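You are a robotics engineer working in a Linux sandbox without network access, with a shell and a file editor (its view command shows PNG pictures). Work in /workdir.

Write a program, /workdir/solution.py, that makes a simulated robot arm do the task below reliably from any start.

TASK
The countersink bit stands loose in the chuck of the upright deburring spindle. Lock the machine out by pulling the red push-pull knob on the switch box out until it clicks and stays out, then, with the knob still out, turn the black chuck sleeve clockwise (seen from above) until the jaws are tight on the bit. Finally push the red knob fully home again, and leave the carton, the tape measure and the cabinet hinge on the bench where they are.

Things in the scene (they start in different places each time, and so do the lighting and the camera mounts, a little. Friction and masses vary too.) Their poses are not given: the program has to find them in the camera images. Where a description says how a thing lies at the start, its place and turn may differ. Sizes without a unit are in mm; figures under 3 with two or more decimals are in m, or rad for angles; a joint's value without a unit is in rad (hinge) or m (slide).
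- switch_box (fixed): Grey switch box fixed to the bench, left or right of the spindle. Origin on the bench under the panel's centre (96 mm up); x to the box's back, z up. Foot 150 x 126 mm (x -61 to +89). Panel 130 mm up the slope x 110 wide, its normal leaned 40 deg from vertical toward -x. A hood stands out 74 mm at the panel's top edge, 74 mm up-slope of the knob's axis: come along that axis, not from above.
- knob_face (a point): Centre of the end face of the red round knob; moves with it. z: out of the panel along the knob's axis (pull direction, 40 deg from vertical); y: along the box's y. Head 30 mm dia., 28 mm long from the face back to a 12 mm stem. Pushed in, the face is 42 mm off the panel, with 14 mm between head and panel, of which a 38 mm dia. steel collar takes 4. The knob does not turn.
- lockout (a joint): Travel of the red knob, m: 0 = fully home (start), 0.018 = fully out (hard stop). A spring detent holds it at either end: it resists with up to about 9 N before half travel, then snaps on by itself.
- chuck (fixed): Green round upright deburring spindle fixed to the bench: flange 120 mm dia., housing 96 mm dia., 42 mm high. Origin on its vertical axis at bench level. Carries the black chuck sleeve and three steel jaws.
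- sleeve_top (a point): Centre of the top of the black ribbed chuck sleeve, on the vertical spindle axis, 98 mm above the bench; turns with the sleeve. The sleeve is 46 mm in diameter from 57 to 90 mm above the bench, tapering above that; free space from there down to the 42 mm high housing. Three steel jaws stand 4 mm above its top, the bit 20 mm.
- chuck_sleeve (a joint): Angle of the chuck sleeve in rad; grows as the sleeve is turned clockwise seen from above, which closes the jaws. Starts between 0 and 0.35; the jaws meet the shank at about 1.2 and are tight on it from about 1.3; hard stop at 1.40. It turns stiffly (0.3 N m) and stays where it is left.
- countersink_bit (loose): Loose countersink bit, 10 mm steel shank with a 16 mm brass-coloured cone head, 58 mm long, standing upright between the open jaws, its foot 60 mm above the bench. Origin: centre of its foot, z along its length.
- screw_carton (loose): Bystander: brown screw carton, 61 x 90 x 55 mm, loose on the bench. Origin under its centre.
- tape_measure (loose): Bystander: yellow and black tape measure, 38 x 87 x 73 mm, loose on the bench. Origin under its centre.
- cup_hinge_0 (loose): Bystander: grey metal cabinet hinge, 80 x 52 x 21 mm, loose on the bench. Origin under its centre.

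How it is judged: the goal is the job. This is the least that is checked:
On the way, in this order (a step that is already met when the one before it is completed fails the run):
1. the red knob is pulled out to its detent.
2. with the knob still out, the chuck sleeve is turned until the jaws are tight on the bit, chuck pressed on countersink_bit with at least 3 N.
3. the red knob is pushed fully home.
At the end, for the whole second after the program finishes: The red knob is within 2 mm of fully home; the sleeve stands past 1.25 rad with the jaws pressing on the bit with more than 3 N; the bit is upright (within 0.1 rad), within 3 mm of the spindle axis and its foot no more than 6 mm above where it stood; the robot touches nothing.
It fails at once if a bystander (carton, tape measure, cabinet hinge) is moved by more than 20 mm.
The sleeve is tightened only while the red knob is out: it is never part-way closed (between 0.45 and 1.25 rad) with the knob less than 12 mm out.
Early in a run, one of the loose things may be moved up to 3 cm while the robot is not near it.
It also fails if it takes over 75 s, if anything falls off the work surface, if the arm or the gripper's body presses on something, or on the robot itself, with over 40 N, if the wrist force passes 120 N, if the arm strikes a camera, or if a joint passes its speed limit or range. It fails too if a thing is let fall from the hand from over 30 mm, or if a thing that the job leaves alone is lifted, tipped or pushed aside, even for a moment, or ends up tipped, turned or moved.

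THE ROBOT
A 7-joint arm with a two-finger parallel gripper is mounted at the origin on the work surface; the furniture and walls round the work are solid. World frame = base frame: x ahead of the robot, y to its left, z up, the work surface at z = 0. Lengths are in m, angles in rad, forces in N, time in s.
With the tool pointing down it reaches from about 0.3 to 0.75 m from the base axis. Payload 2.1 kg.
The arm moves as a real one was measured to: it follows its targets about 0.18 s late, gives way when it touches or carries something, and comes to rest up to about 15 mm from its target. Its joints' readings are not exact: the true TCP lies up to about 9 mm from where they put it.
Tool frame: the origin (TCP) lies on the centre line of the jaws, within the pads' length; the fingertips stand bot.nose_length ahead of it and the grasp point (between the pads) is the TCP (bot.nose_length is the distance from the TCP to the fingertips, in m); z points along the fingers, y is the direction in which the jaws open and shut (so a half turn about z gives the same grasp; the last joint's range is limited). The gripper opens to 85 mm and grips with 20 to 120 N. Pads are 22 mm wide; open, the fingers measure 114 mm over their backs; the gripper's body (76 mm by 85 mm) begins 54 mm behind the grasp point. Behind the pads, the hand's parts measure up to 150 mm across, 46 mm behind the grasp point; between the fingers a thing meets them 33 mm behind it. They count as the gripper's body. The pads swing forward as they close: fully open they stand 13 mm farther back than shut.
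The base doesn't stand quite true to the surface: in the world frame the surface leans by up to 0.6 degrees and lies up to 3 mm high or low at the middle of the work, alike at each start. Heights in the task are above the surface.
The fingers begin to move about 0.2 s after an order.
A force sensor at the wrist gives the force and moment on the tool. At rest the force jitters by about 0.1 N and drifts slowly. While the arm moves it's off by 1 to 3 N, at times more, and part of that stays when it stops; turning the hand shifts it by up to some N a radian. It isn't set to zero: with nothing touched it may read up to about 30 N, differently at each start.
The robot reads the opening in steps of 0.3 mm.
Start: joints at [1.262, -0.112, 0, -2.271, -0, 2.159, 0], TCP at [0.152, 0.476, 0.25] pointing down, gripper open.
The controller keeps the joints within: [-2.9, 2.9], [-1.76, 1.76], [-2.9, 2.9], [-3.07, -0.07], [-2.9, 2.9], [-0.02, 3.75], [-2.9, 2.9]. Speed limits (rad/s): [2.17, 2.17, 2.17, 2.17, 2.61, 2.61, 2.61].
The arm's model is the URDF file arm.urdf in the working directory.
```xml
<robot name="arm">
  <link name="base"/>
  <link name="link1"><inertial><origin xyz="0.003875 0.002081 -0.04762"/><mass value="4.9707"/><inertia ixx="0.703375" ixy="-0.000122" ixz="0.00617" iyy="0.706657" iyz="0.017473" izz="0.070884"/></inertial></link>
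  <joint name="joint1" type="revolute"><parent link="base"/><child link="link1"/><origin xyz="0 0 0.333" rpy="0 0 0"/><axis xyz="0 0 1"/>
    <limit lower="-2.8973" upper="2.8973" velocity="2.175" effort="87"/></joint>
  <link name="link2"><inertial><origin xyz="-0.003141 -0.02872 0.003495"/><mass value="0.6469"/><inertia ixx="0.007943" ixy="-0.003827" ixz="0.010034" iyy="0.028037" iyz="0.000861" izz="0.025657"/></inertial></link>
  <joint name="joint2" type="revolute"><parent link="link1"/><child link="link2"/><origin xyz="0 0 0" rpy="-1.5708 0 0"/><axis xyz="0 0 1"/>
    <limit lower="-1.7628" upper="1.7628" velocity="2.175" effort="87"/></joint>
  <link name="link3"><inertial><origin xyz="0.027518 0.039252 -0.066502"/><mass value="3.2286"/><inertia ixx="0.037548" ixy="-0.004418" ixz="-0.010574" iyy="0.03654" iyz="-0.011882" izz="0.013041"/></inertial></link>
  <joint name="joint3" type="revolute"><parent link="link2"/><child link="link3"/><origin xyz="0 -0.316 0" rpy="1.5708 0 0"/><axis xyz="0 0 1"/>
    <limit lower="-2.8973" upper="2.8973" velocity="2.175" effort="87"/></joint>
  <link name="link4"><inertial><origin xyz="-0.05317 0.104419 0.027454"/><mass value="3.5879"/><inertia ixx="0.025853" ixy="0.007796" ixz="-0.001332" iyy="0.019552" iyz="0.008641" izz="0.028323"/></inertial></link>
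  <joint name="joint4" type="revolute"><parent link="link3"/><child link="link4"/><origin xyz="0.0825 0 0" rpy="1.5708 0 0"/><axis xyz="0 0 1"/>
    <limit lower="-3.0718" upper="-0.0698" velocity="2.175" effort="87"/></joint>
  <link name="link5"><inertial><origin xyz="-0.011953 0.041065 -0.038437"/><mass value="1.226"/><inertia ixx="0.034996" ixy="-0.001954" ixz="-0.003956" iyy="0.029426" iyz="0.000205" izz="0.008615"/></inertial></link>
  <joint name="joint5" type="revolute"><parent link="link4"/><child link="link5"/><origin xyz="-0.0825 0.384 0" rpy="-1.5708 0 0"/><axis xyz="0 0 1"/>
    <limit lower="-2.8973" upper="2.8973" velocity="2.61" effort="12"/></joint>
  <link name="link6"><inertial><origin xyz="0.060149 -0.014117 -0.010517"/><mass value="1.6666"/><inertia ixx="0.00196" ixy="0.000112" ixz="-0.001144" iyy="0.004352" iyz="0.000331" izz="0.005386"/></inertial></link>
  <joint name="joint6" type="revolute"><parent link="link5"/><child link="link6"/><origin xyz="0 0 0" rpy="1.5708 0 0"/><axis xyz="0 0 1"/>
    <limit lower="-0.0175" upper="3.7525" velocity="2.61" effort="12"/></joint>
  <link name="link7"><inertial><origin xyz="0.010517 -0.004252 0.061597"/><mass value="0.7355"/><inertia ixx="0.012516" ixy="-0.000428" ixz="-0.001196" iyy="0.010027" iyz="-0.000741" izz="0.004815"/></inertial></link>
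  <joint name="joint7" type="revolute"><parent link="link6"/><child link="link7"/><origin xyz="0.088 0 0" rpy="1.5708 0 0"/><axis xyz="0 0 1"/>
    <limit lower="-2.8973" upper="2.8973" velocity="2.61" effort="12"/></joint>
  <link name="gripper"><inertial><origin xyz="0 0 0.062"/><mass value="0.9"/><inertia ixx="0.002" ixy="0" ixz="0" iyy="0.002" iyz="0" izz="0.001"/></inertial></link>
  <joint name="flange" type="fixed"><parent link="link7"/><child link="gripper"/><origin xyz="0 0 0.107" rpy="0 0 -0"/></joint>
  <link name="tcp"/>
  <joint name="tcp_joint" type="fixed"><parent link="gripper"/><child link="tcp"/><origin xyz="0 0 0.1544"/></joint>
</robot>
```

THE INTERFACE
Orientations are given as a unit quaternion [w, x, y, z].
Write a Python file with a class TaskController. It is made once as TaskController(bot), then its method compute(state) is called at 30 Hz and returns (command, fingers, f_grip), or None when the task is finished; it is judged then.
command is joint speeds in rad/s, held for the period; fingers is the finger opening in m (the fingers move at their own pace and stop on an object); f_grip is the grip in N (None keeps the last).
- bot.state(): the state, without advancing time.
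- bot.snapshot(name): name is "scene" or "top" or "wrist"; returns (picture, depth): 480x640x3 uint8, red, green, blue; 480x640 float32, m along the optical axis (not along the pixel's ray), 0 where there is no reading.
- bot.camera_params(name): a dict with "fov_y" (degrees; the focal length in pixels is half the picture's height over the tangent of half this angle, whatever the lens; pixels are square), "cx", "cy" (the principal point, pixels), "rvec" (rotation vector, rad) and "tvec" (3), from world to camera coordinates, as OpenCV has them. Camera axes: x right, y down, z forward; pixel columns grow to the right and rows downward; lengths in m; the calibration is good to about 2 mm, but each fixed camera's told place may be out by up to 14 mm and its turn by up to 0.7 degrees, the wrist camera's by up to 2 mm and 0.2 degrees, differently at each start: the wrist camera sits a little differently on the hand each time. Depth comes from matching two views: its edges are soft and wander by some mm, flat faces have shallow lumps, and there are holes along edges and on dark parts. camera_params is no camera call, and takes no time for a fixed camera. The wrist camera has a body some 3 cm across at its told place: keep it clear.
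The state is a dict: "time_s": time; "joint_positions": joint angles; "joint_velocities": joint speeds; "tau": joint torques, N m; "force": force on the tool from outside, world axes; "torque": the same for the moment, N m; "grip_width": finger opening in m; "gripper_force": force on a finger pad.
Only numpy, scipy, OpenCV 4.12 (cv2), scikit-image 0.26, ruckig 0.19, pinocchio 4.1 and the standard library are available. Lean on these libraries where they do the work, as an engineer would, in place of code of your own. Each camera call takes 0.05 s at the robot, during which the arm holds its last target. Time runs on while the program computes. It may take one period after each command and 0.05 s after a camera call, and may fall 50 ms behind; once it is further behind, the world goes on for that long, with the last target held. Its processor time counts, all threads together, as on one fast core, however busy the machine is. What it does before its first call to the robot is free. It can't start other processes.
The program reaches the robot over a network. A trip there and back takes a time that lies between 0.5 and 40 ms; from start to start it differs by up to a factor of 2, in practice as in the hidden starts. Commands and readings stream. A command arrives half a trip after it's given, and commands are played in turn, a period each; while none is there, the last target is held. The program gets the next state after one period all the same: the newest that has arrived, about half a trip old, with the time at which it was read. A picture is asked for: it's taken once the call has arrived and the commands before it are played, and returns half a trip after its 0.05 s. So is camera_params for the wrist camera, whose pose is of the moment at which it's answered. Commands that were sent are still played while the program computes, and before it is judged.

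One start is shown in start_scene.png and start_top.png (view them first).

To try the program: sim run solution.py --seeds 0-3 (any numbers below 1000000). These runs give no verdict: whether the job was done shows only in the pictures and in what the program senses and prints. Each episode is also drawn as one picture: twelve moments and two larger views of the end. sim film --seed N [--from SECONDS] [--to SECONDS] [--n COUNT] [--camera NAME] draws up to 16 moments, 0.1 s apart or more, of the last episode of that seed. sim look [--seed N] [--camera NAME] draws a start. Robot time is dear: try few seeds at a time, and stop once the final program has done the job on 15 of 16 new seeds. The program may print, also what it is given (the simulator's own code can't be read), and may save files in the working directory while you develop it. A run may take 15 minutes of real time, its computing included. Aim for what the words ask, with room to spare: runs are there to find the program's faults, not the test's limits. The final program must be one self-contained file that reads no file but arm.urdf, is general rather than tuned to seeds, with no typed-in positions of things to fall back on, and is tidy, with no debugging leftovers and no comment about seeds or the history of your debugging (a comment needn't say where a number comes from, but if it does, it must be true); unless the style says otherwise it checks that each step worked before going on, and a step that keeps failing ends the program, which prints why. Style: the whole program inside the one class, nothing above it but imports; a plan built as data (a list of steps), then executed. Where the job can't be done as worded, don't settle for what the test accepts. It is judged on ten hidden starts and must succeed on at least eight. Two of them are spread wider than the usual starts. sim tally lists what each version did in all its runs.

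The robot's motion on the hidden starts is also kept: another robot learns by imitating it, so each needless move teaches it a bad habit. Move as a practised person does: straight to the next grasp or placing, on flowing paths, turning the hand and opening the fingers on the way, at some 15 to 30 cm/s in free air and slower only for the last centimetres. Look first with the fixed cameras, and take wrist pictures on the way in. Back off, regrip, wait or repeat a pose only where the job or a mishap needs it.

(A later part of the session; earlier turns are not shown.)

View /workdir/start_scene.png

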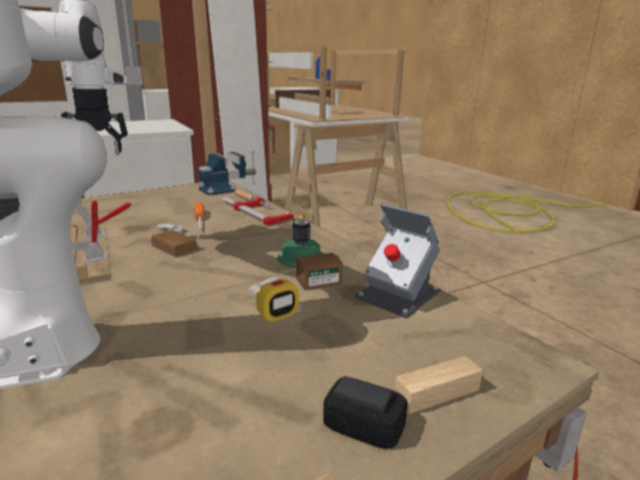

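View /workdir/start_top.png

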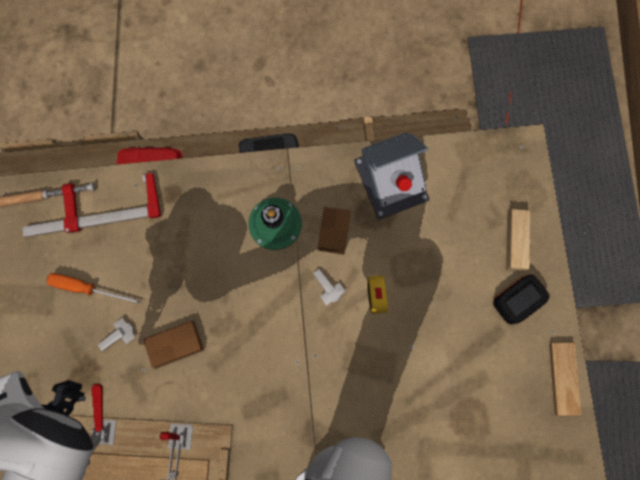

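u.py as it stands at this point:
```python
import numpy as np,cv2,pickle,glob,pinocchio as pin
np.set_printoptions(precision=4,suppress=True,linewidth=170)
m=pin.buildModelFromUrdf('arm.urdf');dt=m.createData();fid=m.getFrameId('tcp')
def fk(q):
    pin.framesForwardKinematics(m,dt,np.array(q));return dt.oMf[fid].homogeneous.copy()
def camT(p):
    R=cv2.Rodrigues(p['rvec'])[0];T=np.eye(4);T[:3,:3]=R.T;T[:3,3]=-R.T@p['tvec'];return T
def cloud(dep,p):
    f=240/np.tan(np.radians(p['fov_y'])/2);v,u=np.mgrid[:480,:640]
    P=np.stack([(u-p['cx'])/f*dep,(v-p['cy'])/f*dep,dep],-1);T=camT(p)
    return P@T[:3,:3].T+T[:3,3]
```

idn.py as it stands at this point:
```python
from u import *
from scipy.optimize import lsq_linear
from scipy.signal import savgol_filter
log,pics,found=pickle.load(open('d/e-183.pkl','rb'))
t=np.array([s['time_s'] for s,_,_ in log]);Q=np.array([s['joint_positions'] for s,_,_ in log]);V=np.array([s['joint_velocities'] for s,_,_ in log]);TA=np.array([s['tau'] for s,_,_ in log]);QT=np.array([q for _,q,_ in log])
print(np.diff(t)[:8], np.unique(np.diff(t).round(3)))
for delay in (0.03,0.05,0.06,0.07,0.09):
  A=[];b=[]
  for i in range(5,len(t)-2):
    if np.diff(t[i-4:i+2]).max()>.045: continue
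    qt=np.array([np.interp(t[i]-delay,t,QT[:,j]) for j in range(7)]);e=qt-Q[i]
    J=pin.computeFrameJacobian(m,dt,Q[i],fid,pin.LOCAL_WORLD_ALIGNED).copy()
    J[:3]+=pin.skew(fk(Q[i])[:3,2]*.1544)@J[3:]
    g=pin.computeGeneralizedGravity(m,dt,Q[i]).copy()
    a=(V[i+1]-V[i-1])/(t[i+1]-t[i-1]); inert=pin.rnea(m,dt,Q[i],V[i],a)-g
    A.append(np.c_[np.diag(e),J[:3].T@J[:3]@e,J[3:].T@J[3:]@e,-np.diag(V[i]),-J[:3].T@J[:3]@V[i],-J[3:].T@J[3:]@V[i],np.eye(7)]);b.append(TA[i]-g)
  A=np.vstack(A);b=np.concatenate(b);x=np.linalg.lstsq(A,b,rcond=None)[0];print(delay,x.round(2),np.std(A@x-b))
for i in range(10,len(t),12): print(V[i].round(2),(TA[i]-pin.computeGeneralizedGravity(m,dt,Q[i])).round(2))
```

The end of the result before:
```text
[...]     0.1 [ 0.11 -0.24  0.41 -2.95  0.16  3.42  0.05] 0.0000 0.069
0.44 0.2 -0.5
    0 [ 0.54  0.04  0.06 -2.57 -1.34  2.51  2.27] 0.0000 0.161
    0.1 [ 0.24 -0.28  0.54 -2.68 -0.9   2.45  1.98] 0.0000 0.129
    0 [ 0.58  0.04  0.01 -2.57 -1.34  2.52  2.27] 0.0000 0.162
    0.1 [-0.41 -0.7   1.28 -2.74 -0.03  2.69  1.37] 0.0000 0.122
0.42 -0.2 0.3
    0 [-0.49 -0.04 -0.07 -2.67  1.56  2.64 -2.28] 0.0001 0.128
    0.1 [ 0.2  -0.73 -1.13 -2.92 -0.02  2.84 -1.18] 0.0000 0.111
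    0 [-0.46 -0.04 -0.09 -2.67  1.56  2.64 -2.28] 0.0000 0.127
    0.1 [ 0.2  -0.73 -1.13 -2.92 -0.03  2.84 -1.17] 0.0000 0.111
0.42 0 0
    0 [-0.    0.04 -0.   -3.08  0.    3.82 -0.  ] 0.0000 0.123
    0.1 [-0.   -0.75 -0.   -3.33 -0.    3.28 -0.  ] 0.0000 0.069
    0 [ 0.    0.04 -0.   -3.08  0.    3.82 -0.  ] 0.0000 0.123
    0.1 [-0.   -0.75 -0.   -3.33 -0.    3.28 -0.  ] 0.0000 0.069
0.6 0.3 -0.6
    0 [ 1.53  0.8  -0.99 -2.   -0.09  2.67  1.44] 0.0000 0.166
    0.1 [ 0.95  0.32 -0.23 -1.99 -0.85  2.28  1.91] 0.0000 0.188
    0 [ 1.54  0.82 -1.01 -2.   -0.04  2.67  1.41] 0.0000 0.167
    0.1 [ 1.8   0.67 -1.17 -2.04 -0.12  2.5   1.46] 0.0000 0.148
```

```bash
cd /workdir; cat > per.py <<'E'
from u import *
from scipy.interpolate import CubicHermiteSpline
d=pickle.load(open(sorted(glob.glob('d/s*'))[0],'rb'));HE=np.linalg.inv(fk(d['state']['joint_positions']))@camT(d['wrist'][2])
def pts(pic,off):
    tag,im,dep,p,a,b,c=pic
    q=CubicHermiteSpline([a['time_s'],b['time_s']],[a['joint_positions'],b['joint_positions']],[a['joint_velocities'],b['joint_velocities']])(b['time_s']-off)
    T=fk(q)@HE;f=240/np.tan(np.radians(p['fov_y'])/2);v,u=np.mgrid[:480,:640]
    return np.stack([(u-p['cx'])/f*dep,(v-p['cy'])/f*dep,dep],-1)@T[:3,:3].T+T[:3,3],T
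def scat(a,b,col,sc=4000,S=500):
    I=np.full((S,S,3),255,'u1');x=(a*sc+S/2).astype(int);y=(S/2-b*sc).astype(int);k=(x>=0)&(x<S)&(y>=0)&(y<S)
    for g in range(-6,7): I[:,int(S/2+g*.01*sc)]=220;I[int(S/2+g*.01*sc)]=220
    I[y[k],x[k]]=col[k][:,::-1]*.8;return I
if __name__=='__main__':
  rows=[]
  for f in sorted(glob.glob('d/e*')):
    log,pics,found=pickle.load(open(f,'rb'));knob,yaw,sp=found
    for pic in pics:
      im=pic[1];h,sa,va=cv2.split(cv2.cvtColor(im,cv2.COLOR_RGB2HSV));o=[]
      for off in (.03,.05,.07):
        P,T=pts(pic,off)
        if 'knob' in pic[0]: k=((h<7)|(h>170))&(sa>140)&(np.linalg.norm(P-knob,axis=-1)<.06)&(pic[2]>0)
        else: k=(P[...,2]>.105)&(np.linalg.norm(P-sp,axis=-1)<.05)&(pic[2]>0)
        o.append((P[k].mean(0)*1e3).round(1))
      print(pic[0],*o)
    P,T=pts(pics[3],.05);im=pics[3][1];h,sa,va=cv2.split(cv2.cvtColor(im,cv2.COLOR_RGB2HSV))
    k=((h<7)|(h>170))&(sa>140)&(np.linalg.norm(P-knob,axis=-1)<.06);c=P[k].mean(0)
    n=np.array([-np.cos(yaw)*.643,-np.sin(yaw)*.643,.766]);c0=c-n*.038
    for tol in (.012,.005,.003):
        D=P-c0;hh=D@n;r=np.linalg.norm(D-hh[...,None]*n,axis=-1);k=(abs(hh)<tol)&(r>.025)&(r<.048)
        mu=P[k].mean(0);n=np.linalg.svd(P[k]-mu,full_matrices=False)[2][2];n*=np.sign(n[2]);c0=c-n*((c-mu)@n)
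    print('tilt',np.degrees(np.arccos(n[2])),'yaw',np.arctan2(-n[1],-n[0]),yaw,np.std((P[k]-mu)@n))
    y=np.cross([0,0,1],-n);y/=np.linalg.norm(y);x=np.cross(y,n);L=(P-c0)@np.c_[x,y,n]
    k=(abs(L[...,1])<.008);k2=(L[...,2]>.03)&(L[...,2]<.06)
    A=[scat(L[k][:,0]-.02,L[k][:,2]-.03,im[k]),scat(L[k2][:,0],L[k2][:,1],im[k2])]
    P,T=pts(pics[7],.05);im=pics[7][1];k=(P[...,2]>.105)&(np.linalg.norm(P-sp,axis=-1)<.05);c=P[k].mean(0);L=P-c
    k=np.hypot(L[...,0],L[...,1])<.07;k2=k&(P[...,2]>.05)
    A+=[scat(np.hypot(L[k][:,0],L[k][:,1])-.03,P[k][:,2]-.06,im[k]),scat(L[k2][:,0],L[k2][:,1],im[k2])]
    rows.append(np.hstack(A))
  cv2.imwrite('m.png',np.vstack(rows))
E
python3 per.py
```

View /workdir/m.png

```text
knob [ 578.1 -214.6  123.5] [ 575.9 -209.8  123.4] [ 573.7 -204.9  123.5]
knob [ 577.8 -213.   121.5] [ 575.3 -210.6  122.1] [ 572.8 -208.4  122.8]
knob [ 577.1 -208.6  118.8] [ 575.5 -209.9  121. ] [ 573.9 -211.2  123.2]
knobrest [ 575.5 -210.5  121.6] [ 575.5 -210.6  121.6] [ 575.5 -210.5  121.6]
sp [570.4 147.3 111.9] [571.5 143.3 111.9] [572.6 139.2 111.9]
sp [573.  149.9 112.3] [573.2 146.  111.7] [573.7 141.9 110.2]
sp [574.7 147.1 113.2] [574.7 145.9 112.1] [574.9 144.7 110.2]
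sprest [574.4 146.2 110.9] [574.4 146.2 110.9] [574.4 146.2 110.9]
tilt 39.1336032754056 yaw 0.6810910670894962 0.7265520072750327 0.0006756824114350535
knob [523.3 192.6 125.4] [519.7 197.9 124.2] [516.1 203.3 123. ]
knob [520.5 194.2 122.5] [517.5 196.7 123.1] [514.7 199.2 123.5]
knob [519.1 196.  120.6] [517.4 196.  122.2] [515.7 195.8 123.8]
knobrest [517.8 195.6 121.4] [517.8 195.6 121.4] [517.8 195.6 121.4]
sp [496.1 -90.3 110.3] [499.3 -83.8 112.5] [501.4 -76.9 113.2]
sp [497.3 -92.2 112.4] [498.  -88.6 112. ] [498.5 -85.  110.9]
sp [498.2 -88.1 114.1] [497.2 -89.2 112.7] [496.3 -90.4 110. ]
sprest [496.5 -86.  114.3] [496.5 -86.  114.3] [496.5 -86.  114.3]
tilt 40.36120994291218 yaw 0.07574272092048058 0.026961962221843043 0.0006525989333562466
```

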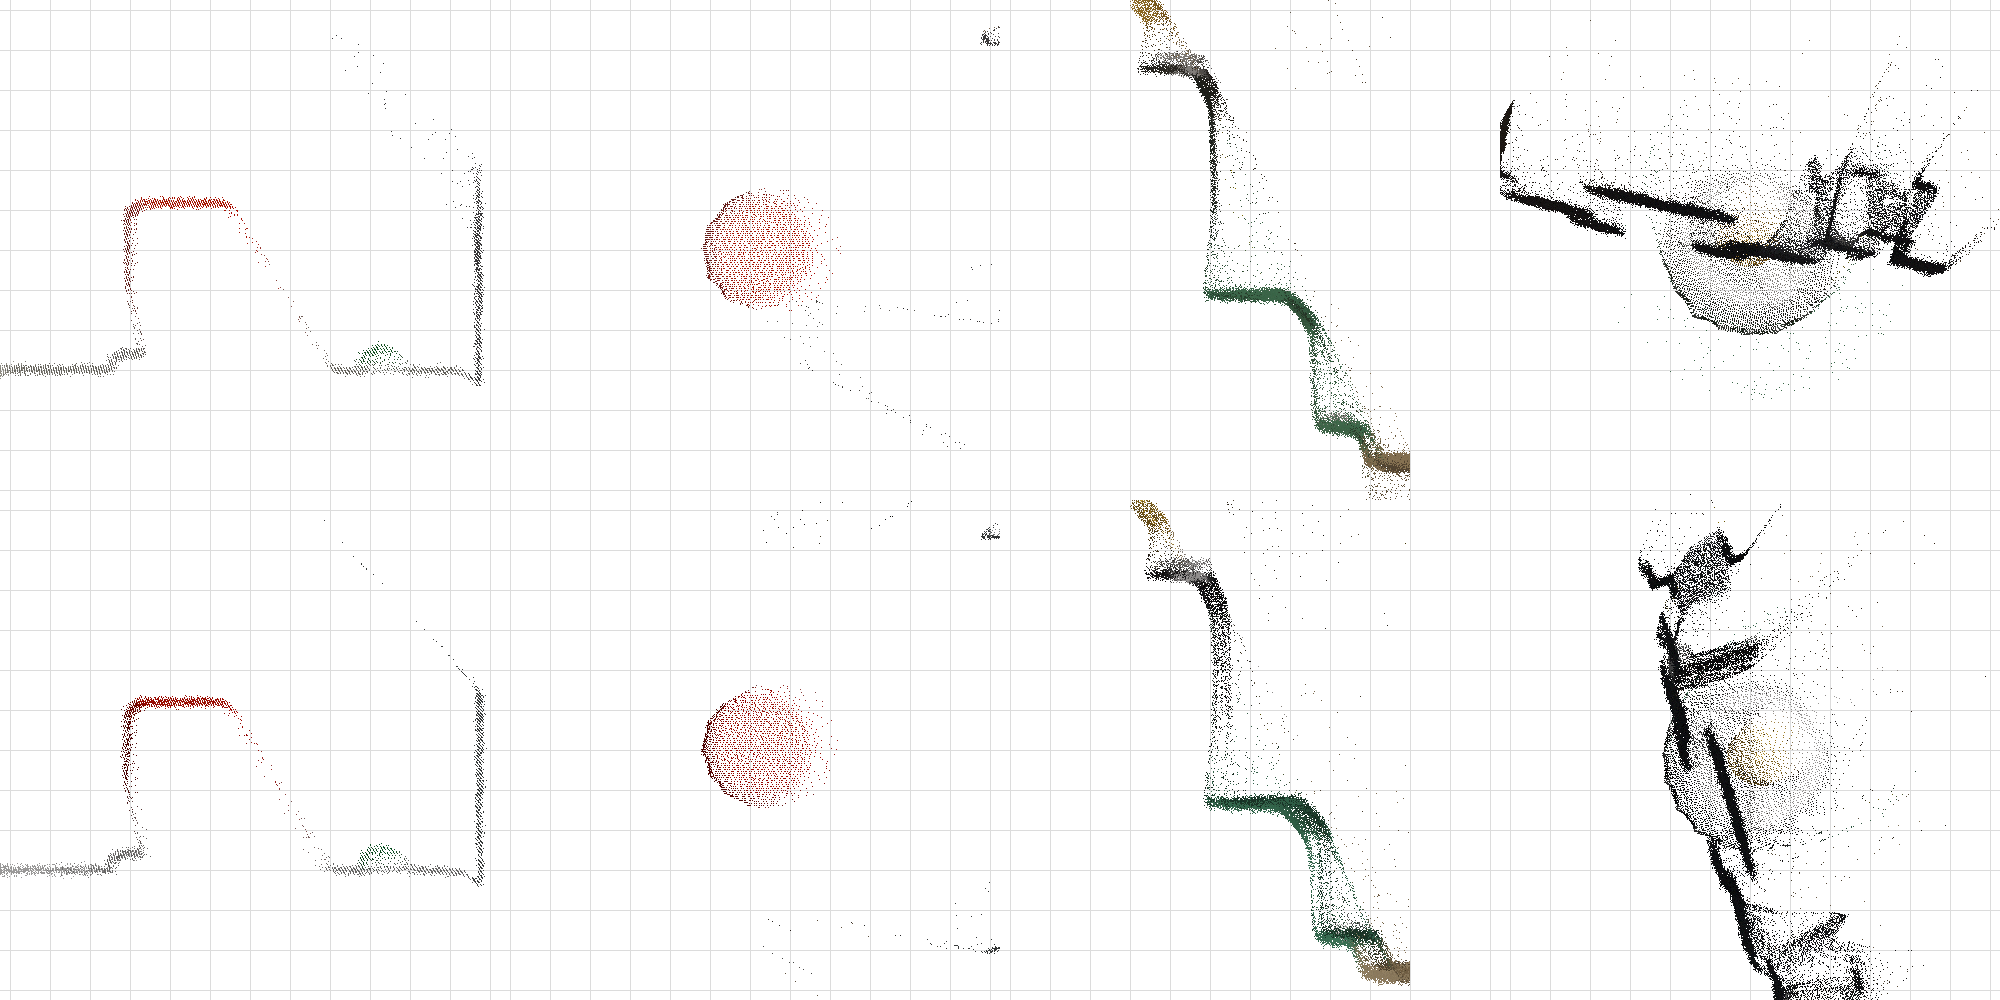

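```bash
cd /workdir; cat > solution.py <<'E'
from collections import deque, namedtuple

import cv2
import numpy as np
import pinocchio as pin
from ruckig import InputParameter, Ruckig, Trajectory
from scipy.interpolate import BSpline, CubicHermiteSpline
from scipy.optimize import least_squares
from scipy.spatial.transform import Rotation


class TaskController:
    """Pull the lockout knob, tighten the chuck, push the knob home.

    The top camera finds the switch box and the spindle; wrist pictures taken on the way in
    correct the aim. The plan is a list of steps, each a list of actions. An action is a generator
    that yields one joint-speed command per period and raises Failure if its check fails.
    """

    class Failure(Exception):
        """An action did not have its effect."""

    Step = namedtuple("Step", "name actions")

    ATTEMPTS = 3
    TIME_LIMIT = 68.0

    # The arm and the hand.
    DT = 1 / 30
    CAMERA_TIME = 0.05
    DEAD_TIME, LAG = 0.09, 0.14
    JOINT_MARGIN = 0.06
    SPEED, JOINT_SPEED, CONTACT_SPEED = 0.27, 1.4, 0.04
    OPEN, SHUT = 0.07, 0.0
    BUMP_FORCE = 25.0

    # The switch box. The knob's stand is the distance from the panel to its face.
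    PANEL_LEAN = np.radians(40)
    PANEL_HEIGHT = 0.096
    KNOB_DIAMETER = 0.030
    KNOB_HOME, KNOB_OUT = 0.042, 0.060
    KNOB_BITE = 0.006
    # Distances out along the knob's axis, each with the angle by which the hand stands more
    # upright than that axis: this keeps elbow and wrist inside their ranges at a near box.
    KNOB_LANE = ((0.0, 0.20), (0.025, 0.20), (0.06, 0.32), (0.12, 0.50))

    # The spindle, as stacked cylinders: radius, top, rounding of the edge.
    SPINDLE_SHAPE = ((0.060, 0.008, 0.001), (0.048, 0.042, 0.010), (0.023, 0.098, 0.005))
    SLEEVE_DIAMETER = 0.046
    SLEEVE_GRASP_HEIGHT = 0.092
    SLEEVE_LANE = (0.0, 0.03, 0.06, 0.10)
    LEAST_TURN, USUAL_TURN, MOST_TURN = 0.9, 1.25, 1.7
    TIGHT_TORQUE = 1.2

    UP = np.array([0.0, 0.0, 1.0])

    def __init__(self, bot):
        self.bot = bot
        self.model = pin.buildModelFromUrdf("arm.urdf")
        self.data = self.model.createData()
        self.tcp = self.model.getFrameId("tcp")
        self.bounds = (self.model.lowerPositionLimit + self.JOINT_MARGIN,
                       self.model.upperPositionLimit - self.JOINT_MARGIN)

        self.plan = [
            self.Step("find the switch box and the spindle", [
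                (self._survey,),
            ]),
            self.Step("pull the knob out", [
                (self._reach, self._knob_lane, self.OPEN, self._aim_at_knob, (0.13, 0.04)),
                (self._grip, self.KNOB_DIAMETER, 50.0),
                (self._pull,),
                (self._release,),
                (self._check_knob, self.KNOB_OUT),
            ]),
            self.Step("tighten the chuck", [
                (self._reach, self._sleeve_lane, self.OPEN, self._aim_at_spindle, (0.07,)),
                (self._grip, self.SLEEVE_DIAMETER, 80.0),
                (self._tighten,),
                (self._release,),
            ]),
            self.Step("push the knob home", [
                (self._reach, self._push_lane, self.SHUT, None, (), self.CONTACT_SPEED),
                (self._push,),
                (self._withdraw, 3),
                (self._check_knob, self.KNOB_HOME),
            ]),
        ]

        self.state = bot.state()
        self.reference = self.joints.copy()      # where the arm should be
        self.expected = self.joints.copy()       # the reference, as late as the arm follows it
        self.target = self.joints.copy()         # the sum of all commands
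        self.trim = np.zeros(7)                  # integral correction for friction and sag
        self.history = deque([(self.now, self.reference)], maxlen=12)
        self.fingers, self.grip_force = self.state["grip_width"], None
        self.lane = [self.reference]             # joint waypoints out from the place of work
        self.turned = 0.0
        self.hand_eye = (self._tool(self.joints).inverse()
                         * self._camera_pose(bot.camera_params("wrist")))
        self.commands = self._execute()

    def compute(self, state):
        self.state = state
        if self.now > self.TIME_LIMIT:
            print("Stopped: out of time.")
            return None
        command = next(self.commands, None)
        return None if command is None else (command, self.fingers, self.grip_force)

    def _execute(self):
        for step in self.plan:
            for attempt in range(1, self.ATTEMPTS + 1):
                try:
                    for action, *arguments in step.actions:
                        yield from action(*arguments)
                    break
                except self.Failure as failure:
                    print(f"Attempt {attempt} to {step.name} failed: {failure}.")
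                    yield from self._recover()
            else:
                print(f"Stopped: could not {step.name}.")
                return
        print("Done: the chuck is tight and the knob is home.")

    # ---------------------------------------------------------------- actions

    def _survey(self):
        """Place the box and the spindle roughly, from the top camera."""
        picture, depth = self.bot.snapshot("top")
        camera = self.bot.camera_params("top")
        points = self._cloud(depth, camera, self._camera_pose(camera))
        radius = np.hypot(points[..., 0], points[..., 1])
        ahead = (depth > 0) & (points[..., 0] > 0.22) & (radius > 0.3) & (radius < 0.9)
        bench, normal = self._fit_plane(points[ahead][::20], np.zeros(3), self.UP,
                                        (0.035, 0.015, 0.006))
        points[..., 2] = (points - bench) @ normal
        height = points[..., 2]
        red, green = self._colours(picture)

        # The knob is the red patch at its height that has the hood close by.
        tall = points[ahead & (height > 0.16) & (height < 0.23)]
        for patch in self._patches(red & ahead & (height > 0.095) & (height < 0.16), 30):
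            knob = points[patch].mean(axis=0)
            hood = tall[np.linalg.norm(tall[:, :2] - knob[:2], axis=1) < 0.14]
            if len(hood) > 200:
                break
        else:
            raise self.Failure("no red knob under a hood in sight")
        back = hood.mean(axis=0) - knob
        self.box_yaw = np.arctan2(back[1], back[0])
        self.stand = self.KNOB_HOME
        self.panel = knob - self.knob_axis * (knob[2] - self.PANEL_HEIGHT) / self.knob_axis[2]

        # The spindle is the green patch that has the sleeve standing on it.
        raised = points[ahead & (height > 0.075) & (height < 0.13)]
        for patch in self._patches(green & ahead & (height < 0.06), 300):
            centre = points[patch].mean(axis=0)
            sleeve = raised[np.linalg.norm(raised[:, :2] - centre[:2], axis=1) < 0.045]
            if len(sleeve) > 30:
                break
        else:
            raise self.Failure("no green spindle in sight")
        self.spindle = np.append(sleeve[:, :2].mean(axis=0), 0.0)
        yield self._hold()

    def _reach(self, make_lane, opening, aim, looks, end_speed=0.0):
        """Sweep out of the present lane and into the next in one motion.

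        Wrist pictures are taken when the distances in `looks` remain, and `aim` corrects the lane.
        """
        lane = make_lane()
        way_out = [self.reference] + self.lane[1:]
        if np.abs(way_out[-1] - lane[-1]).max() < 0.05:
            way_out.pop()
        self.lane = [self.reference]
        wanted = np.array(way_out + lane[::-1])
        easing, waypoints = wanted.copy(), wanted.copy()
        looks, aimed = list(looks), aim is None
        clear_of_work = self._tool(self.reference).translation
        force = self.state["force"]

        for weights, remaining in self._sweep(wanted, end_speed):
            easing += 0.3 * (wanted - easing)
            waypoints += 0.3 * (easing - waypoints)
            if len(way_out) < 2 or np.linalg.norm(self.position - clear_of_work) > 0.06:
                self.fingers = opening
            if remaining < 0.1:
                self.lane = lane
            yield self._follow(weights @ waypoints)
            if np.linalg.norm(self.state["force"] - force) > self.BUMP_FORCE:
                raise self.Failure("the hand met something on the way")
            if looks and remaining < looks[0]:
                looks.pop(0)
                try:
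                    aim()
                except self.Failure:
                    if remaining > 0.05 and not looks:
                        looks.append(remaining - 0.02)
                    elif not (aimed or looks):
                        raise
                else:
                    aimed = True
                    lane = make_lane(lane[0])
                    wanted[-len(lane):] = lane[::-1]

    def _grip(self, diameter, force):
        """Close on a round thing as the hand arrives, and check its size."""
        goal = self._tool(self.lane[0]).translation
        deadline = self.now + 1.5
        while np.linalg.norm(self.position - goal) > 0.006 and self.now < deadline:
            yield self._follow(self.lane[0])
        if np.linalg.norm(self.position - goal) > 0.010:
            raise self.Failure("the hand did not arrive")
        self.fingers, self.grip_force = self.SHUT, force
        deadline = self.now + 2.0
        while self.state["gripper_force"] < 0.6 * force and self.now < deadline:
            touching = self.state["grip_width"] < diameter + 0.006
            yield self._hold() if touching else self._follow(self.lane[0])
        width = self.state["grip_width"]
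        if abs(width - diameter) > 0.005:
            raise self.Failure(f"the fingers closed to {width * 1000:.0f} mm")

    def _pull(self):
        """Draw the knob out along its axis until it meets its stop."""
        axis, travel = self.knob_axis, self.KNOB_OUT - self.KNOB_HOME
        start, force = self.position, self.state["force"]
        for _ in self._stroke(0.07):
            yield self._shift(0.06 * self.DT * self._lane_direction())
            drawn = (self.position - start) @ axis
            load = (force - self.state["force"]) @ axis
            if (drawn > travel - 0.003 and load > 4.0) or drawn > travel + 0.006:
                return
            if load > self.BUMP_FORCE:
                return

    def _tighten(self):
        """Turn the sleeve clockwise until it resists far more than it does when running free."""
        start, torque = self.joints[6], self.state["torque"]
        speed = turn = load = 0.0
        deadline = self.now + 5.0
        while load < self.TIGHT_TORQUE and turn < self.MOST_TURN and self.now < deadline:
            wanted = 1.2 if self.turned + turn < self.LEAST_TURN - 0.25 else 0.5
            speed += np.clip(wanted - speed, -0.1, 0.2)
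            yield self._shift(speed * self.DT * np.eye(7)[6])
            turn = self.joints[6] - start
            load = (self.state["torque"] - torque) @ self.UP
        self.turned += turn
        if load < self.TIGHT_TORQUE:
            raise self.Failure("the sleeve never came tight")
        if self.turned < self.LEAST_TURN:
            raise self.Failure(f"the sleeve stuck after {self.turned:.2f} rad")

    def _push(self):
        """Press the knob with the shut fingertips, through its detent and on to its stop."""
        axis, force = self.knob_axis, self.state["force"]
        home = self.panel + (self.KNOB_HOME + self.bot.nose_length) * axis
        for _ in self._stroke(0.08):
            yield self._shift(-self.CONTACT_SPEED * self.DT * self._lane_direction())
            short = (self.position - home) @ axis
            load = (self.state["force"] - force) @ axis
            if (short < 0.006 and load > 7.0) or load > self.BUMP_FORCE:
                return
            if short < -0.008:
                raise self.Failure("the fingertips missed the knob")

    def _release(self):
        """Open the fingers, taking the strain out of the arm meanwhile."""
        self.fingers = self.OPEN
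        free = min(self.state["grip_width"] + 0.010, self.OPEN - 0.002)
        deadline = self.now + 1.5
        self._take_over()
        while self.state["grip_width"] < free and self.now < deadline:
            self.trim *= 0.85
            yield self._command(self.reference + self.trim)

    def _withdraw(self, waypoints):
        """Back out along the lane, as far as the given number of its waypoints."""
        self._take_over()
        way_out = np.array([self.reference] + self.lane[1:waypoints])
        if len(way_out) > 1:
            for weights, _ in self._sweep(way_out):
                yield self._follow(weights @ way_out)
        self.lane = [self.reference]
        for _ in range(round((self.DEAD_TIME + self.LAG) / self.DT)):
            yield self._follow(self.reference)

    def _check_knob(self, stand):
        """Measure how far the knob stands off the panel."""
        self.stand = self._measure_knob()[2]
        if abs(self.stand - stand) > 0.003:
            raise self.Failure(f"the knob stands {self.stand * 1000:.0f} mm off the panel")
        yield self._hold()

    def _recover(self):
        """Let go and back off, ready for another attempt."""
        if self.fingers == self.SHUT and self.state["grip_width"] > 0.005:
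            yield from self._release()
        yield from self._withdraw(len(self.lane))

    # ---------------------------------------------------------------- lanes

    @property
    def knob_axis(self):
        return Rotation.from_euler("ZY", [self.box_yaw, -self.PANEL_LEAN]).apply(self.UP)

    def _knob_lane(self, near=None):
        return self._box_lane(self.stand - self.KNOB_BITE, near)

    def _push_lane(self):
        return self._box_lane(self.stand + self.bot.nose_length + 0.004, self.knob_posture)

    def _box_lane(self, off_panel, near):
        axis = self.knob_axis
        lane = self._solve_lane([(self.panel + (off_panel + out) * axis, self.box_yaw,
                                  self.PANEL_LEAN - upright) for out, upright in self.KNOB_LANE], near)
        self.knob_posture = lane[0]
        return lane

    def _sleeve_lane(self, near=None):
        """Come straight down, with the hand wound back by half of the turn to be made."""
        yaw = self.box_yaw + self.USUAL_TURN / 2
        return self._solve_lane([(self.spindle + (self.SLEEVE_GRASP_HEIGHT + out) * self.UP, yaw, 0.0)
                                 for out in self.SLEEVE_LANE], near)

    def _solve_lane(self, poses, near):
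        """Joint waypoints for poses given as (position, yaw, forward lean of the hand)."""
        if near is None:
            position, yaw, _ = poses[0]
            bearing = np.arctan2(position[1], position[0])
            near = np.array([bearing, 0.1, 0.0, -2.3, 0.0, 2.5, bearing - yaw])
        lane = []
        for position, yaw, lean in poses:
            rotation = Rotation.from_euler("ZYX", [yaw, -lean, np.pi]).as_matrix()
            near = self._inverse(position, rotation, near)
            lane.append(near)
        return lane

    def _lane_direction(self):
        """Joint motion per metre, outward along the straight end of the lane."""
        inner, outer = self.lane[:2]
        return (outer - inner) / np.linalg.norm(
            self._tool(outer).translation - self._tool(inner).translation)

    # ---------------------------------------------------------------- motion

    @property
    def now(self):
        return self.state["time_s"]

    @property
    def joints(self):
        return np.asarray(self.state["joint_positions"])

    @property
    def position(self):
        return self._tool(self.joints).translation

    def _tool(self, joints):
        pin.framesForwardKinematics(self.model, self.data, joints)
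        return self.data.oMf[self.tcp].copy()

    def _inverse(self, position, rotation, near):
        """The joints, within their ranges and close to `near`, that give the tool this pose."""
        scale = np.array([2000.0] * 3 + [50.0] * 3)

        def residual(joints):
            tool = self._tool(joints)
            error = np.r_[tool.translation - position, pin.log3(tool.rotation @ rotation.T)]
            return np.r_[scale * error, joints - near]

        def jacobian(joints):
            motion = pin.computeFrameJacobian(self.model, self.data, joints, self.tcp,
                                              pin.LOCAL_WORLD_ALIGNED)
            return np.vstack([scale[:, None] * motion, np.eye(7)])

        fit = least_squares(residual, np.clip(near, *self.bounds), jacobian, self.bounds,
                            ftol=1e-3, max_nfev=60)
        if np.linalg.norm(fit.fun[:3]) > 0.003 * scale[0]:
            raise self.Failure("the work is out of reach")
        return fit.x

    def _sweep(self, waypoints, end_speed=0.0):
        """Time a B-spline through joint space; yield the waypoints' weights and the way left."""
        count = len(waypoints)
        degree = min(3, count - 1)
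        knots = np.r_[[0.0] * degree, np.linspace(0, 1, count - degree + 1), [1.0] * degree]
        basis = BSpline(knots, np.eye(count), degree)
        grid = np.linspace(0, 1, 120)
        joints = basis(grid) @ waypoints
        places = np.array([self._tool(q).translation for q in joints])
        steps = np.maximum(np.linalg.norm(np.diff(places, axis=0), axis=1),
                           np.abs(np.diff(joints, axis=0)).max(axis=1) * self.SPEED / self.JOINT_SPEED)
        along = np.r_[0.0, np.cumsum(steps)]

        move, timing = InputParameter(1), Trajectory(1)
        move.target_position, move.target_velocity = [along[-1]], [end_speed]
        move.max_velocity, move.max_jerk = [self.SPEED], [5.0]
        move.max_acceleration, move.min_acceleration = [0.7], [-0.35]
        Ruckig(1).calculate(move, timing)
        for time in np.arange(self.DT, timing.duration + self.DT, self.DT):
            done = timing.at_time(min(time, timing.duration))[0][0]
            yield basis(np.interp(done, along, grid)), along[-1] - done

    def _stroke(self, length):
        """Count periods until the target has moved the given length, then fail."""
        start = self._tool(self.target).translation
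        while np.linalg.norm(self._tool(self.target).translation - start) < length:
            yield
        raise self.Failure("the knob did not reach its stop")

    def _follow(self, reference):
        """Track a reference in free air, correcting what the arm's known lateness doesn't explain."""
        times, references = zip(*self.history)
        played = [np.interp(self.now - self.DEAD_TIME, times, q) for q in np.transpose(references)]
        self.expected += (1 - np.exp((times[-1] - self.now) / self.LAG)) * (played - self.expected)
        error = self.expected - self.joints
        self.trim = np.clip(self.trim + 4.0 * self.DT * error, -0.08, 0.08)
        self.reference = reference
        return self._command(reference + self.trim + 0.6 * error)

    def _shift(self, step):
        """Move the target without feedback, so that the arm stays compliant in contact."""
        return self._command(self.target + step)

    def _hold(self):
        return self._command(self.target)

    def _take_over(self):
        """Restart tracking from where the arm is, without a jump in the target."""
        self.reference, self.expected = self.joints.copy(), self.joints.copy()
        self.trim = self.target - self.reference
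        self.history.clear()
        self.history.append((self.now, self.reference))

    def _command(self, target):
        limit = 0.8 * self.model.velocityLimit
        target = np.clip(target, self.model.lowerPositionLimit + 0.02, self.model.upperPositionLimit - 0.02)
        speeds = np.clip((target - self.target) / self.DT, -limit, limit)
        self.target = self.target + speeds * self.DT
        self.history.append((self.now, self.reference))
        return speeds

    # ---------------------------------------------------------------- vision

    def _aim_at_knob(self):
        panel, normal, self.stand = self._measure_knob()
        self.spindle = self.spindle + panel - self.panel    # the top camera's error is common to both
        self.panel, self.box_yaw = panel, np.arctan2(-normal[1], -normal[0])

    def _aim_at_spindle(self):
        points, _, green = self._wrist_view(self.spindle + 0.05 * self.UP, 0.10, 3)
        offset = points - self.spindle
        spread = np.hypot(offset[:, 0], offset[:, 1])
        sleeve = (spread < 0.05) & (offset[:, 2] > 0.08) & (offset[:, 2] < 0.11)
        if sleeve.sum() < 30 or green.sum() < 100:
            raise self.Failure("the wrist camera does not see the spindle")
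        guess = np.append(np.median(points[sleeve, :2], axis=0), self.spindle[2])
        body = green | ((spread < 0.05) & (offset[:, 2] > 0.05) & (offset[:, 2] < 0.11))
        self.spindle = self._fit_cylinders(points[body], guess, self.UP, self.SPINDLE_SHAPE)

    def _measure_knob(self):
        """Where the knob's axis meets the panel, the panel's normal, and the knob's stand."""
        normal = self.knob_axis
        points, red, _ = self._wrist_view(self.panel + 0.03 * normal, 0.08, 2)
        head = points[red & ((points - self.panel) @ normal > -0.005)]
        if len(head) < 80:
            raise self.Failure("the wrist camera does not see the knob")
        centre = np.median(head, axis=0)
        offset = points - centre
        level = offset @ normal
        spread = np.linalg.norm(np.cross(offset, normal), axis=1)
        ring = (spread > 0.024) & (spread < 0.048) & (level < -0.025) & (level > -0.075)
        if ring.sum() < 200:
            raise self.Failure("the wrist camera does not see the panel")
        on_panel, normal = self._fit_plane(points[ring], centre + np.median(level[ring]) * normal,
                                           normal, (0.010, 0.004, 0.002))
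        if abs(np.arccos(normal[2]) - self.PANEL_LEAN) > 0.08:
            raise self.Failure("the surface round the knob is not the panel")
        face = self._fit_cylinders(head, centre, normal, [(self.KNOB_DIAMETER / 2, 0.0, 0.003)])
        stand = (face - on_panel) @ normal
        return face - stand * normal, normal, stand

    def _wrist_view(self, centre, radius, stride):
        """Points within a ball as the wrist camera sees them, and which are red and green."""
        before = self.state
        picture, depth = self.bot.snapshot("wrist")
        after = self.bot.state()
        motion = CubicHermiteSpline(*([s[key] for s in (before, after)] for key in
                                      ("time_s", "joint_positions", "joint_velocities")))
        pose = self._tool(motion(after["time_s"] - self.CAMERA_TIME)) * self.hand_eye
        points = self._cloud(depth, self.wrist_camera, pose, stride)
        keep = (depth[::stride, ::stride] > 0) & (np.linalg.norm(points - centre, axis=2) < radius)
        red, green = self._colours(np.ascontiguousarray(picture[::stride, ::stride]))
        return points[keep], red[keep], green[keep]

    @staticmethod
    def _camera_pose(camera):
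        return pin.SE3(Rotation.from_rotvec(camera["rvec"]).as_matrix(),
                       np.asarray(camera["tvec"], float)).inverse()

    @staticmethod
    def _cloud(depth, camera, pose, stride=1):
        rows, columns = np.ogrid[:depth.shape[0]:stride, :depth.shape[1]:stride]
        focal = depth.shape[0] / 2 / np.tan(np.radians(camera["fov_y"]) / 2)
        z = depth[::stride, ::stride]
        local = np.stack([(columns - camera["cx"]) / focal * z, (rows - camera["cy"]) / focal * z, z], -1)
        return local @ pose.rotation.T + pose.translation

    @staticmethod
    def _colours(picture):
        hue, saturation, value = cv2.split(cv2.cvtColor(picture, cv2.COLOR_RGB2HSV))
        red = ((hue < 8) | (hue > 168)) & (saturation > 130) & (value > 30)
        green = (hue > 50) & (hue < 95) & (saturation > 60) & (value > 20)
        return red, green

    @staticmethod
    def _patches(mask, least_area):
        """The mask's connected patches, largest first."""
        _, labels, stats, _ = cv2.connectedComponentsWithStats(mask.astype(np.uint8))
        areas = stats[1:, cv2.CC_STAT_AREA]
        return (labels == i + 1 for i in np.argsort(-areas) if areas[i] >= least_area)

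    def _fit_plane(self, points, origin, normal, tolerances):
        """Refit a plane to the points within ever narrower bands of it."""
        for tolerance in tolerances:
            inside = points[np.abs((points - origin) @ normal) < tolerance]
            if len(inside) < 100:
                raise self.Failure("no flat surface where one should be")
            origin = inside.mean(axis=0)
            fitted = np.linalg.eigh(np.cov(inside.T))[1][:, 0]
            normal = fitted * np.sign(fitted @ normal)
        return origin, normal

    def _fit_cylinders(self, points, origin, axis, shape):
        """The origin that lays a stack of cylinders with a known axis on the points."""
        points = points[::max(1, len(points) // 600)]

        def distance(origin):
            height = (points - origin) @ axis
            spread = np.linalg.norm(points - origin - np.outer(height, axis), axis=1)
            gaps = []
            for radius, top, rounding in shape:
                out, up = spread - radius + rounding, height - top + rounding
                gaps.append(np.hypot(np.maximum(out, 0), np.maximum(up, 0))
                            + np.minimum(np.maximum(out, up), 0) - rounding)
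            return np.min(gaps, axis=0)

        for loss in ("soft_l1", "cauchy"):
            fit = least_squares(distance, origin, loss=loss, f_scale=0.001, x_scale=0.01,
                                ftol=1e-3, max_nfev=15)
            origin = fit.x
        if np.median(np.abs(fit.fun)) > 0.003:
            raise self.Failure("what the wrist camera sees has the wrong shape")
        return origin
E
python3 - <<'E'
s=open('/workdir/solution.py').read()
s=s.replace('''        self.hand_eye = (self._tool(self.joints).inverse()
                         * self._camera_pose(bot.camera_params("wrist")))
''','''        self.wrist_camera = bot.camera_params("wrist")
        self.hand_eye = self._tool(self.joints).inverse() * self._camera_pose(self.wrist_camera)
''')
open('/workdir/solution.py','w').write(s)
E
cat > tper.py <<'E'
from u import *
import time
from solution import TaskController as TC
class B:
    nose_length=.019
    def __init__(s,d): s.d=d; s.st=d['state']
    def state(s): return s.st
    def camera_params(s,n): return s.d[n][2]
    def snapshot(s,n): return s.d[n][:2]
for f in sorted(glob.glob('d/s*')):
    d=pickle.load(open(f,'rb'));c=TC(B(d));t=time.process_time();list(c._survey());print(c.panel,c.box_yaw,c.spindle,time.process_time()-t)
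for f,g in (('d/e-183.pkl',1),('d/e198.pkl',0)):
    d=pickle.load(open(sorted(glob.glob('d/s*'))[g],'rb'));b=B(d);c=TC(b);list(c._survey());print(c.panel,c.spindle)
    for tag,im,dep,p,s0,s1,_ in pickle.load(open(f,'rb'))[1]:
        d['wrist']=(im,dep,p);c.state=s0;b.st=s1;t=time.process_time()
        if 'knob' in tag: c._aim_at_knob();print(c.panel,c.box_yaw,c.stand,c.spindle,end=' ')
        else: c._aim_at_spindle();print(c.spindle,end=' ')
        print(time.process_time()-t)
E
OMP_NUM_THREADS=1 python3 tper.py
cat > geo.py <<'E'
from u import *
import time,sys
from solution import TaskController as TC
from scipy.spatial.transform import Rotation as Ro
from tper import B
d=pickle.load(open(sorted(glob.glob('d/s*'))[0],'rb'))
rng=np.random.default_rng(0)
def boxd(P,lo,hi): return np.linalg.norm(np.maximum(np.maximum(np.array(lo)-P,P-np.array(hi)),0),axis=1).min()
def handd(q,P,w):
    T=fk(q);L=(P-T[:3,3])@T[:3,:3]
    return min(boxd(L,[-.043,-.045,-.2],[.043,.045,-.054]),boxd(L,[-.02,-.075,-.08],[.02,.075,-.033]),boxd(L,[-.012,-.057,-.04],[.012,.057,.019]),np.linalg.norm(L-[-.08,.02,-.124],axis=1).min()-.025)
res=[]
for i in range(300):
    c=TC(B(d));side=rng.choice([-1,1]);yb=side*rng.uniform(.08,.32);ys=yb-side*rng.uniform(.26,.45)
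    c.panel=np.array([rng.uniform(.44,.65),yb,.096]);c.box_yaw=rng.uniform(-.75,.75);c.spindle=np.array([rng.uniform(.42,.62),ys,0]);c.stand=.042
    Rb=Ro.from_euler('ZY',[c.box_yaw,-np.radians(40)]).as_matrix()
    hood=np.array([[.072,v,n] for v in np.linspace(-.062,.062,13) for n in np.linspace(0,.074,6)])@Rb.T+c.panel
    bit=np.array([c.spindle+[0,0,.118]])
    try:
        t=time.process_time();a=c._knob_lane();t=time.process_time()-t;b=c._sleeve_lane();c.stand=.06;e=c._push_lane()
    except Exception as x: print('fail',c.panel,c.box_yaw,x);continue
    b2=[q+np.eye(7)[6]*1.25 for q in b];r=[]
    for W in ([c.reference]+a[::-1],[a[0]*.3+a[1]*.7]+a[1:]+b[::-1],b2+e[::-1]):
        W=np.array(W);Q=np.array([w@W for w,_ in c._sweep(W)]);P=np.array([fk(q)[:3,3] for q in Q])
        r+=[len(Q)/30,min(handd(q,hood,0) for q in Q),P[:,2].max()]
    zerr=np.arccos(np.clip(fk(a[0])[:3,2]@(Ro.from_euler('ZY',[c.box_yaw,-np.radians(40)+.2]).apply([0,0,-1.])),-1,1))
    res.append(np.r_[c.panel[:2],c.box_yaw,c.spindle[:2],r,min(q[3] for q in a+e),max(q[5] for q in a+e),zerr,t,abs(a[0][4]),abs(np.diff(a,axis=0)).max()])
res=np.array(res);np.set_printoptions(precision=3)
print('   x  y yaw sx sy | T clr zmax x3 | q4 q6 zerr t q5 dq')
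for p in (0,5,50,95,100): print(np.percentile(res,p,axis=0))
for k in (6,9,12): print();print(res[np.argsort(res[:,k])[:4]])
print();print(res[np.argsort(res[:,14])[:6]])
E
sed -i 's/^for f in sorted/if __name__!="__main__": glob=type("g",(),{"glob":lambda x:[]})\nfor f in sorted/; s/^for f,g in (\(.*\)):$/for f,g in ((\1) if __name__=="__main__" else ()):/' tper.py; OMP_NUM_THREADS=1 python3 geo.py
```

```text
[0.5514 0.1993 0.096 ] 0.028945763311048728 [ 0.5045 -0.0835  0.    ] 0.03381038499999994
[ 0.5874 -0.1715  0.096 ] 0.7301461908165632 [0.5592 0.1682 0.    ] 0.022083228000000066
[ 0.6073 -0.2857  0.096 ] 0.17597647576630635 [0.4963 0.0656 0.    ] 0.02272704999999997
[0.5826 0.1366 0.096 ] -0.22652282956492664 [ 0.4878 -0.2022  0.    ] 0.024708387
[ 0.5693 -0.2466  0.096 ] -0.38089828528147834 [0.5756 0.155  0.    ] 0.027359400000000034
[0.5487 0.1838 0.096 ] 0.3887327200516904 [ 0.5623 -0.2083  0.    ] 0.023817427999999974
[ 0.4563 -0.1089  0.096 ] -0.30887248750445945 [0.5761 0.1769 0.    ] 0.02177185699999995
[0.5102 0.2252 0.096 ] 0.3300348766103788 [ 0.5036 -0.2548  0.    ] 0.03502119400000003
[ 0.5874 -0.1715  0.096 ] [0.5592 0.1682 0.    ]
[ 0.5981 -0.1966  0.0949] 0.6718864243353486 0.04157611486139933 [ 0.5699  0.143  -0.0011] 0.011197844999999984
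[ 0.597  -0.1951  0.0938] 0.6793211706193784 0.04158106190228122 [ 0.5687  0.1446 -0.0022] 0.008400752999999983
[ 0.5963 -0.1929  0.093 ] 0.6840738587007666 0.04157269262054044 [ 0.5681  0.1467 -0.003 ] 0.008273102999999948
[ 0.5968 -0.1934  0.0945] 0.6803103059924398 0.04156958926361965 [ 0.5685  0.1463 -0.0015] 0.009677824000000057
[0.5737 0.1465 0.0051] 0.00770866300000006
[0.5759 0.1478 0.0061] 0.0076758829999999945
[0.5765 0.1479 0.0062] 0.006419431999999947
[0.576  0.1493 0.0069] 0.006296482999999964
[0.5514 0.1993 0.096 ] [ 0.5045 -0.0835  0.    ]
[0.546  0.2004 0.0962] 0.07820148306830867 0.04181809940726709 [ 0.4991 -0.0824  0.0002] 0.00932148300000002
[0.5451 0.1991 0.0947] 0.0714443375934452 0.04199143441269587 [ 0.4982 -0.0837 -0.0013] 0.008262382999999929
[0.5453 0.1985 0.0945] 0.07533147755069713 0.04201335914282311 [ 0.4983 -0.0842 -0.0015] 0.008903413000000082
[0.5456 0.1985 0.0946] 0.07542666203174903 0.04179765324195414 [ 0.4987 -0.0842 -0.0014] 0.009932184000000066
[ 0.5021 -0.0856  0.0051] 0.008764262999999994
[ 0.5002 -0.0888  0.0055] 0.00900259400000003
[ 0.4994 -0.0897  0.0048] 0.007624153000000078
[ 0.4993 -0.0883  0.0049] 0.007806592999999973
   x  y yaw sx sy | T clr zmax x3 | q4 q6 zerr t q5 dq
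[ 0.44  -0.319 -0.74   0.42  -0.354  2.167  0.     0.249  2.2    0.     0.203  2.167  0.     0.232 -3.012  2.37   0.     0.005  0.     0.194]
[ 0.445 -0.298 -0.689  0.435 -0.259  2.433  0.     0.249  2.367  0.     0.203  2.4    0.003  0.233 -2.941  2.481  0.001  0.005  0.026  0.249]
[ 0.544  0.088  0.094  0.523 -0.018  3.117  0.02   0.249  2.733  0.03   0.207  2.8    0.056  0.239 -2.549  3.     0.002  0.009  0.703  0.369]
[ 0.641  0.297  0.653  0.61   0.279  4.602  0.02   0.251  3.167  0.031  0.237  3.235  0.057  0.269 -2.109  3.296  0.007  0.017  1.315  0.584]
[ 0.649  0.314  0.747  0.619  0.357  4.867  0.021  0.258  3.3    0.031  0.25   3.7    0.057  0.316 -1.805  3.358  0.012  0.024  1.562  0.879]

[[ 0.485 -0.231  0.622  0.444  0.052  4.4    0.     0.249  2.5    0.     0.204  2.7    0.     0.233 -2.42   2.522  0.001  0.005  0.866  0.315]
 [ 0.461 -0.216  0.54   0.563  0.144  4.3    0.     0.249  2.967  0.     0.209  3.133  0.012  0.238 -2.553  2.583  0.002  0.006  0.946  0.332]
 [ 0.521 -0.235  0.746  0.616  0.142  4.467  0.     0.249  2.967  0.     0.207  3.167  0.009  0.236 -2.249  2.45   0.001  0.008  0.756  0.279]
 [ 0.459 -0.202  0.118  0.459  0.208  4.167  0.     0.249  3.033  0.     0.21   3.1    0.026  0.24  -2.792  2.89   0.003  0.01   1.239  0.462]]

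[[ 0.485 -0.231  0.622  0.444  0.052  4.4    0.     0.249  2.5    0.     0.204  2.7    0.     0.233 -2.42   2.522  0.001  0.005  0.866  0.315]
 [ 0.461 -0.216  0.54   0.563  0.144  4.3    0.     0.249  2.967  0.     0.209  3.133  0.012  0.238 -2.553  2.583  0.002  0.006  0.946  0.332]
 [ 0.593  0.286 -0.487  0.593  0.019  2.567  0.02   0.249  2.433  0.     0.204  2.533  0.002  0.233 -2.112  2.589  0.001  0.007  0.662  0.258]
 [ 0.543  0.194 -0.58   0.427 -0.206  2.6    0.02   0.249  3.     0.     0.204  3.067  0.006  0.233 -2.383  2.615  0.001  0.005  0.872  0.321]]

[[ 0.485 -0.231  0.622  0.444  0.052  4.4    0.     0.249  2.5    0.     0.204  2.7    0.     0.233 -2.42   2.522  0.001  0.005  0.866  0.315]
 [ 0.543 -0.255  0.424  0.56   0.055  4.5    0.     0.249  2.6    0.     0.205  2.767  0.     0.235 -2.344  2.655  0.002  0.006  0.847  0.316]
 [ 0.462 -0.264  0.533  0.491  0.011  4.5    0.     0.249  2.533  0.     0.204  2.7    0.     0.233 -2.442  2.531  0.001  0.008  0.88   0.318]
 [ 0.549 -0.282  0.609  0.561  0.033  4.667  0.     0.249  2.6    0.     0.204  2.8    0.     0.233 -2.154  2.502  0.001  0.006  0.695  0.264]]

[[ 0.443  0.145  0.47   0.603 -0.123  2.9    0.02   0.251  2.733  0.03   0.242  3.     0.057  0.291 -3.012  3.331  0.005  0.018  0.298  0.476]
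 [ 0.44   0.158  0.198  0.48  -0.264  2.733  0.02   0.25   3.1    0.03   0.227  3.367  0.057  0.272 -3.012  3.33   0.005  0.024  0.231  0.474]
 [ 0.445  0.083  0.11   0.577 -0.187  2.967  0.02   0.252  2.867  0.02   0.243  3.3    0.057  0.306 -3.012  3.353  0.002  0.017  0.235  0.487]
 [ 0.459 -0.09  -0.25   0.557  0.206  3.5    0.02   0.249  2.7    0.015  0.232  2.967  0.057  0.281 -3.012  3.346  0.002  0.015  0.237  0.473]
 [ 0.44  -0.087 -0.026  0.542  0.238  3.8    0.02   0.256  3.067  0.024  0.247  3.433  0.057  0.307 -3.012  3.334  0.003  0.018  0.104  0.492]
 [ 0.442  0.081  0.175  0.539 -0.328  3.133  0.019  0.253  3.3    0.026  0.25   3.7    0.057  0.316 -3.012  3.358  0.001  0.02   0.021  0.643]]
```

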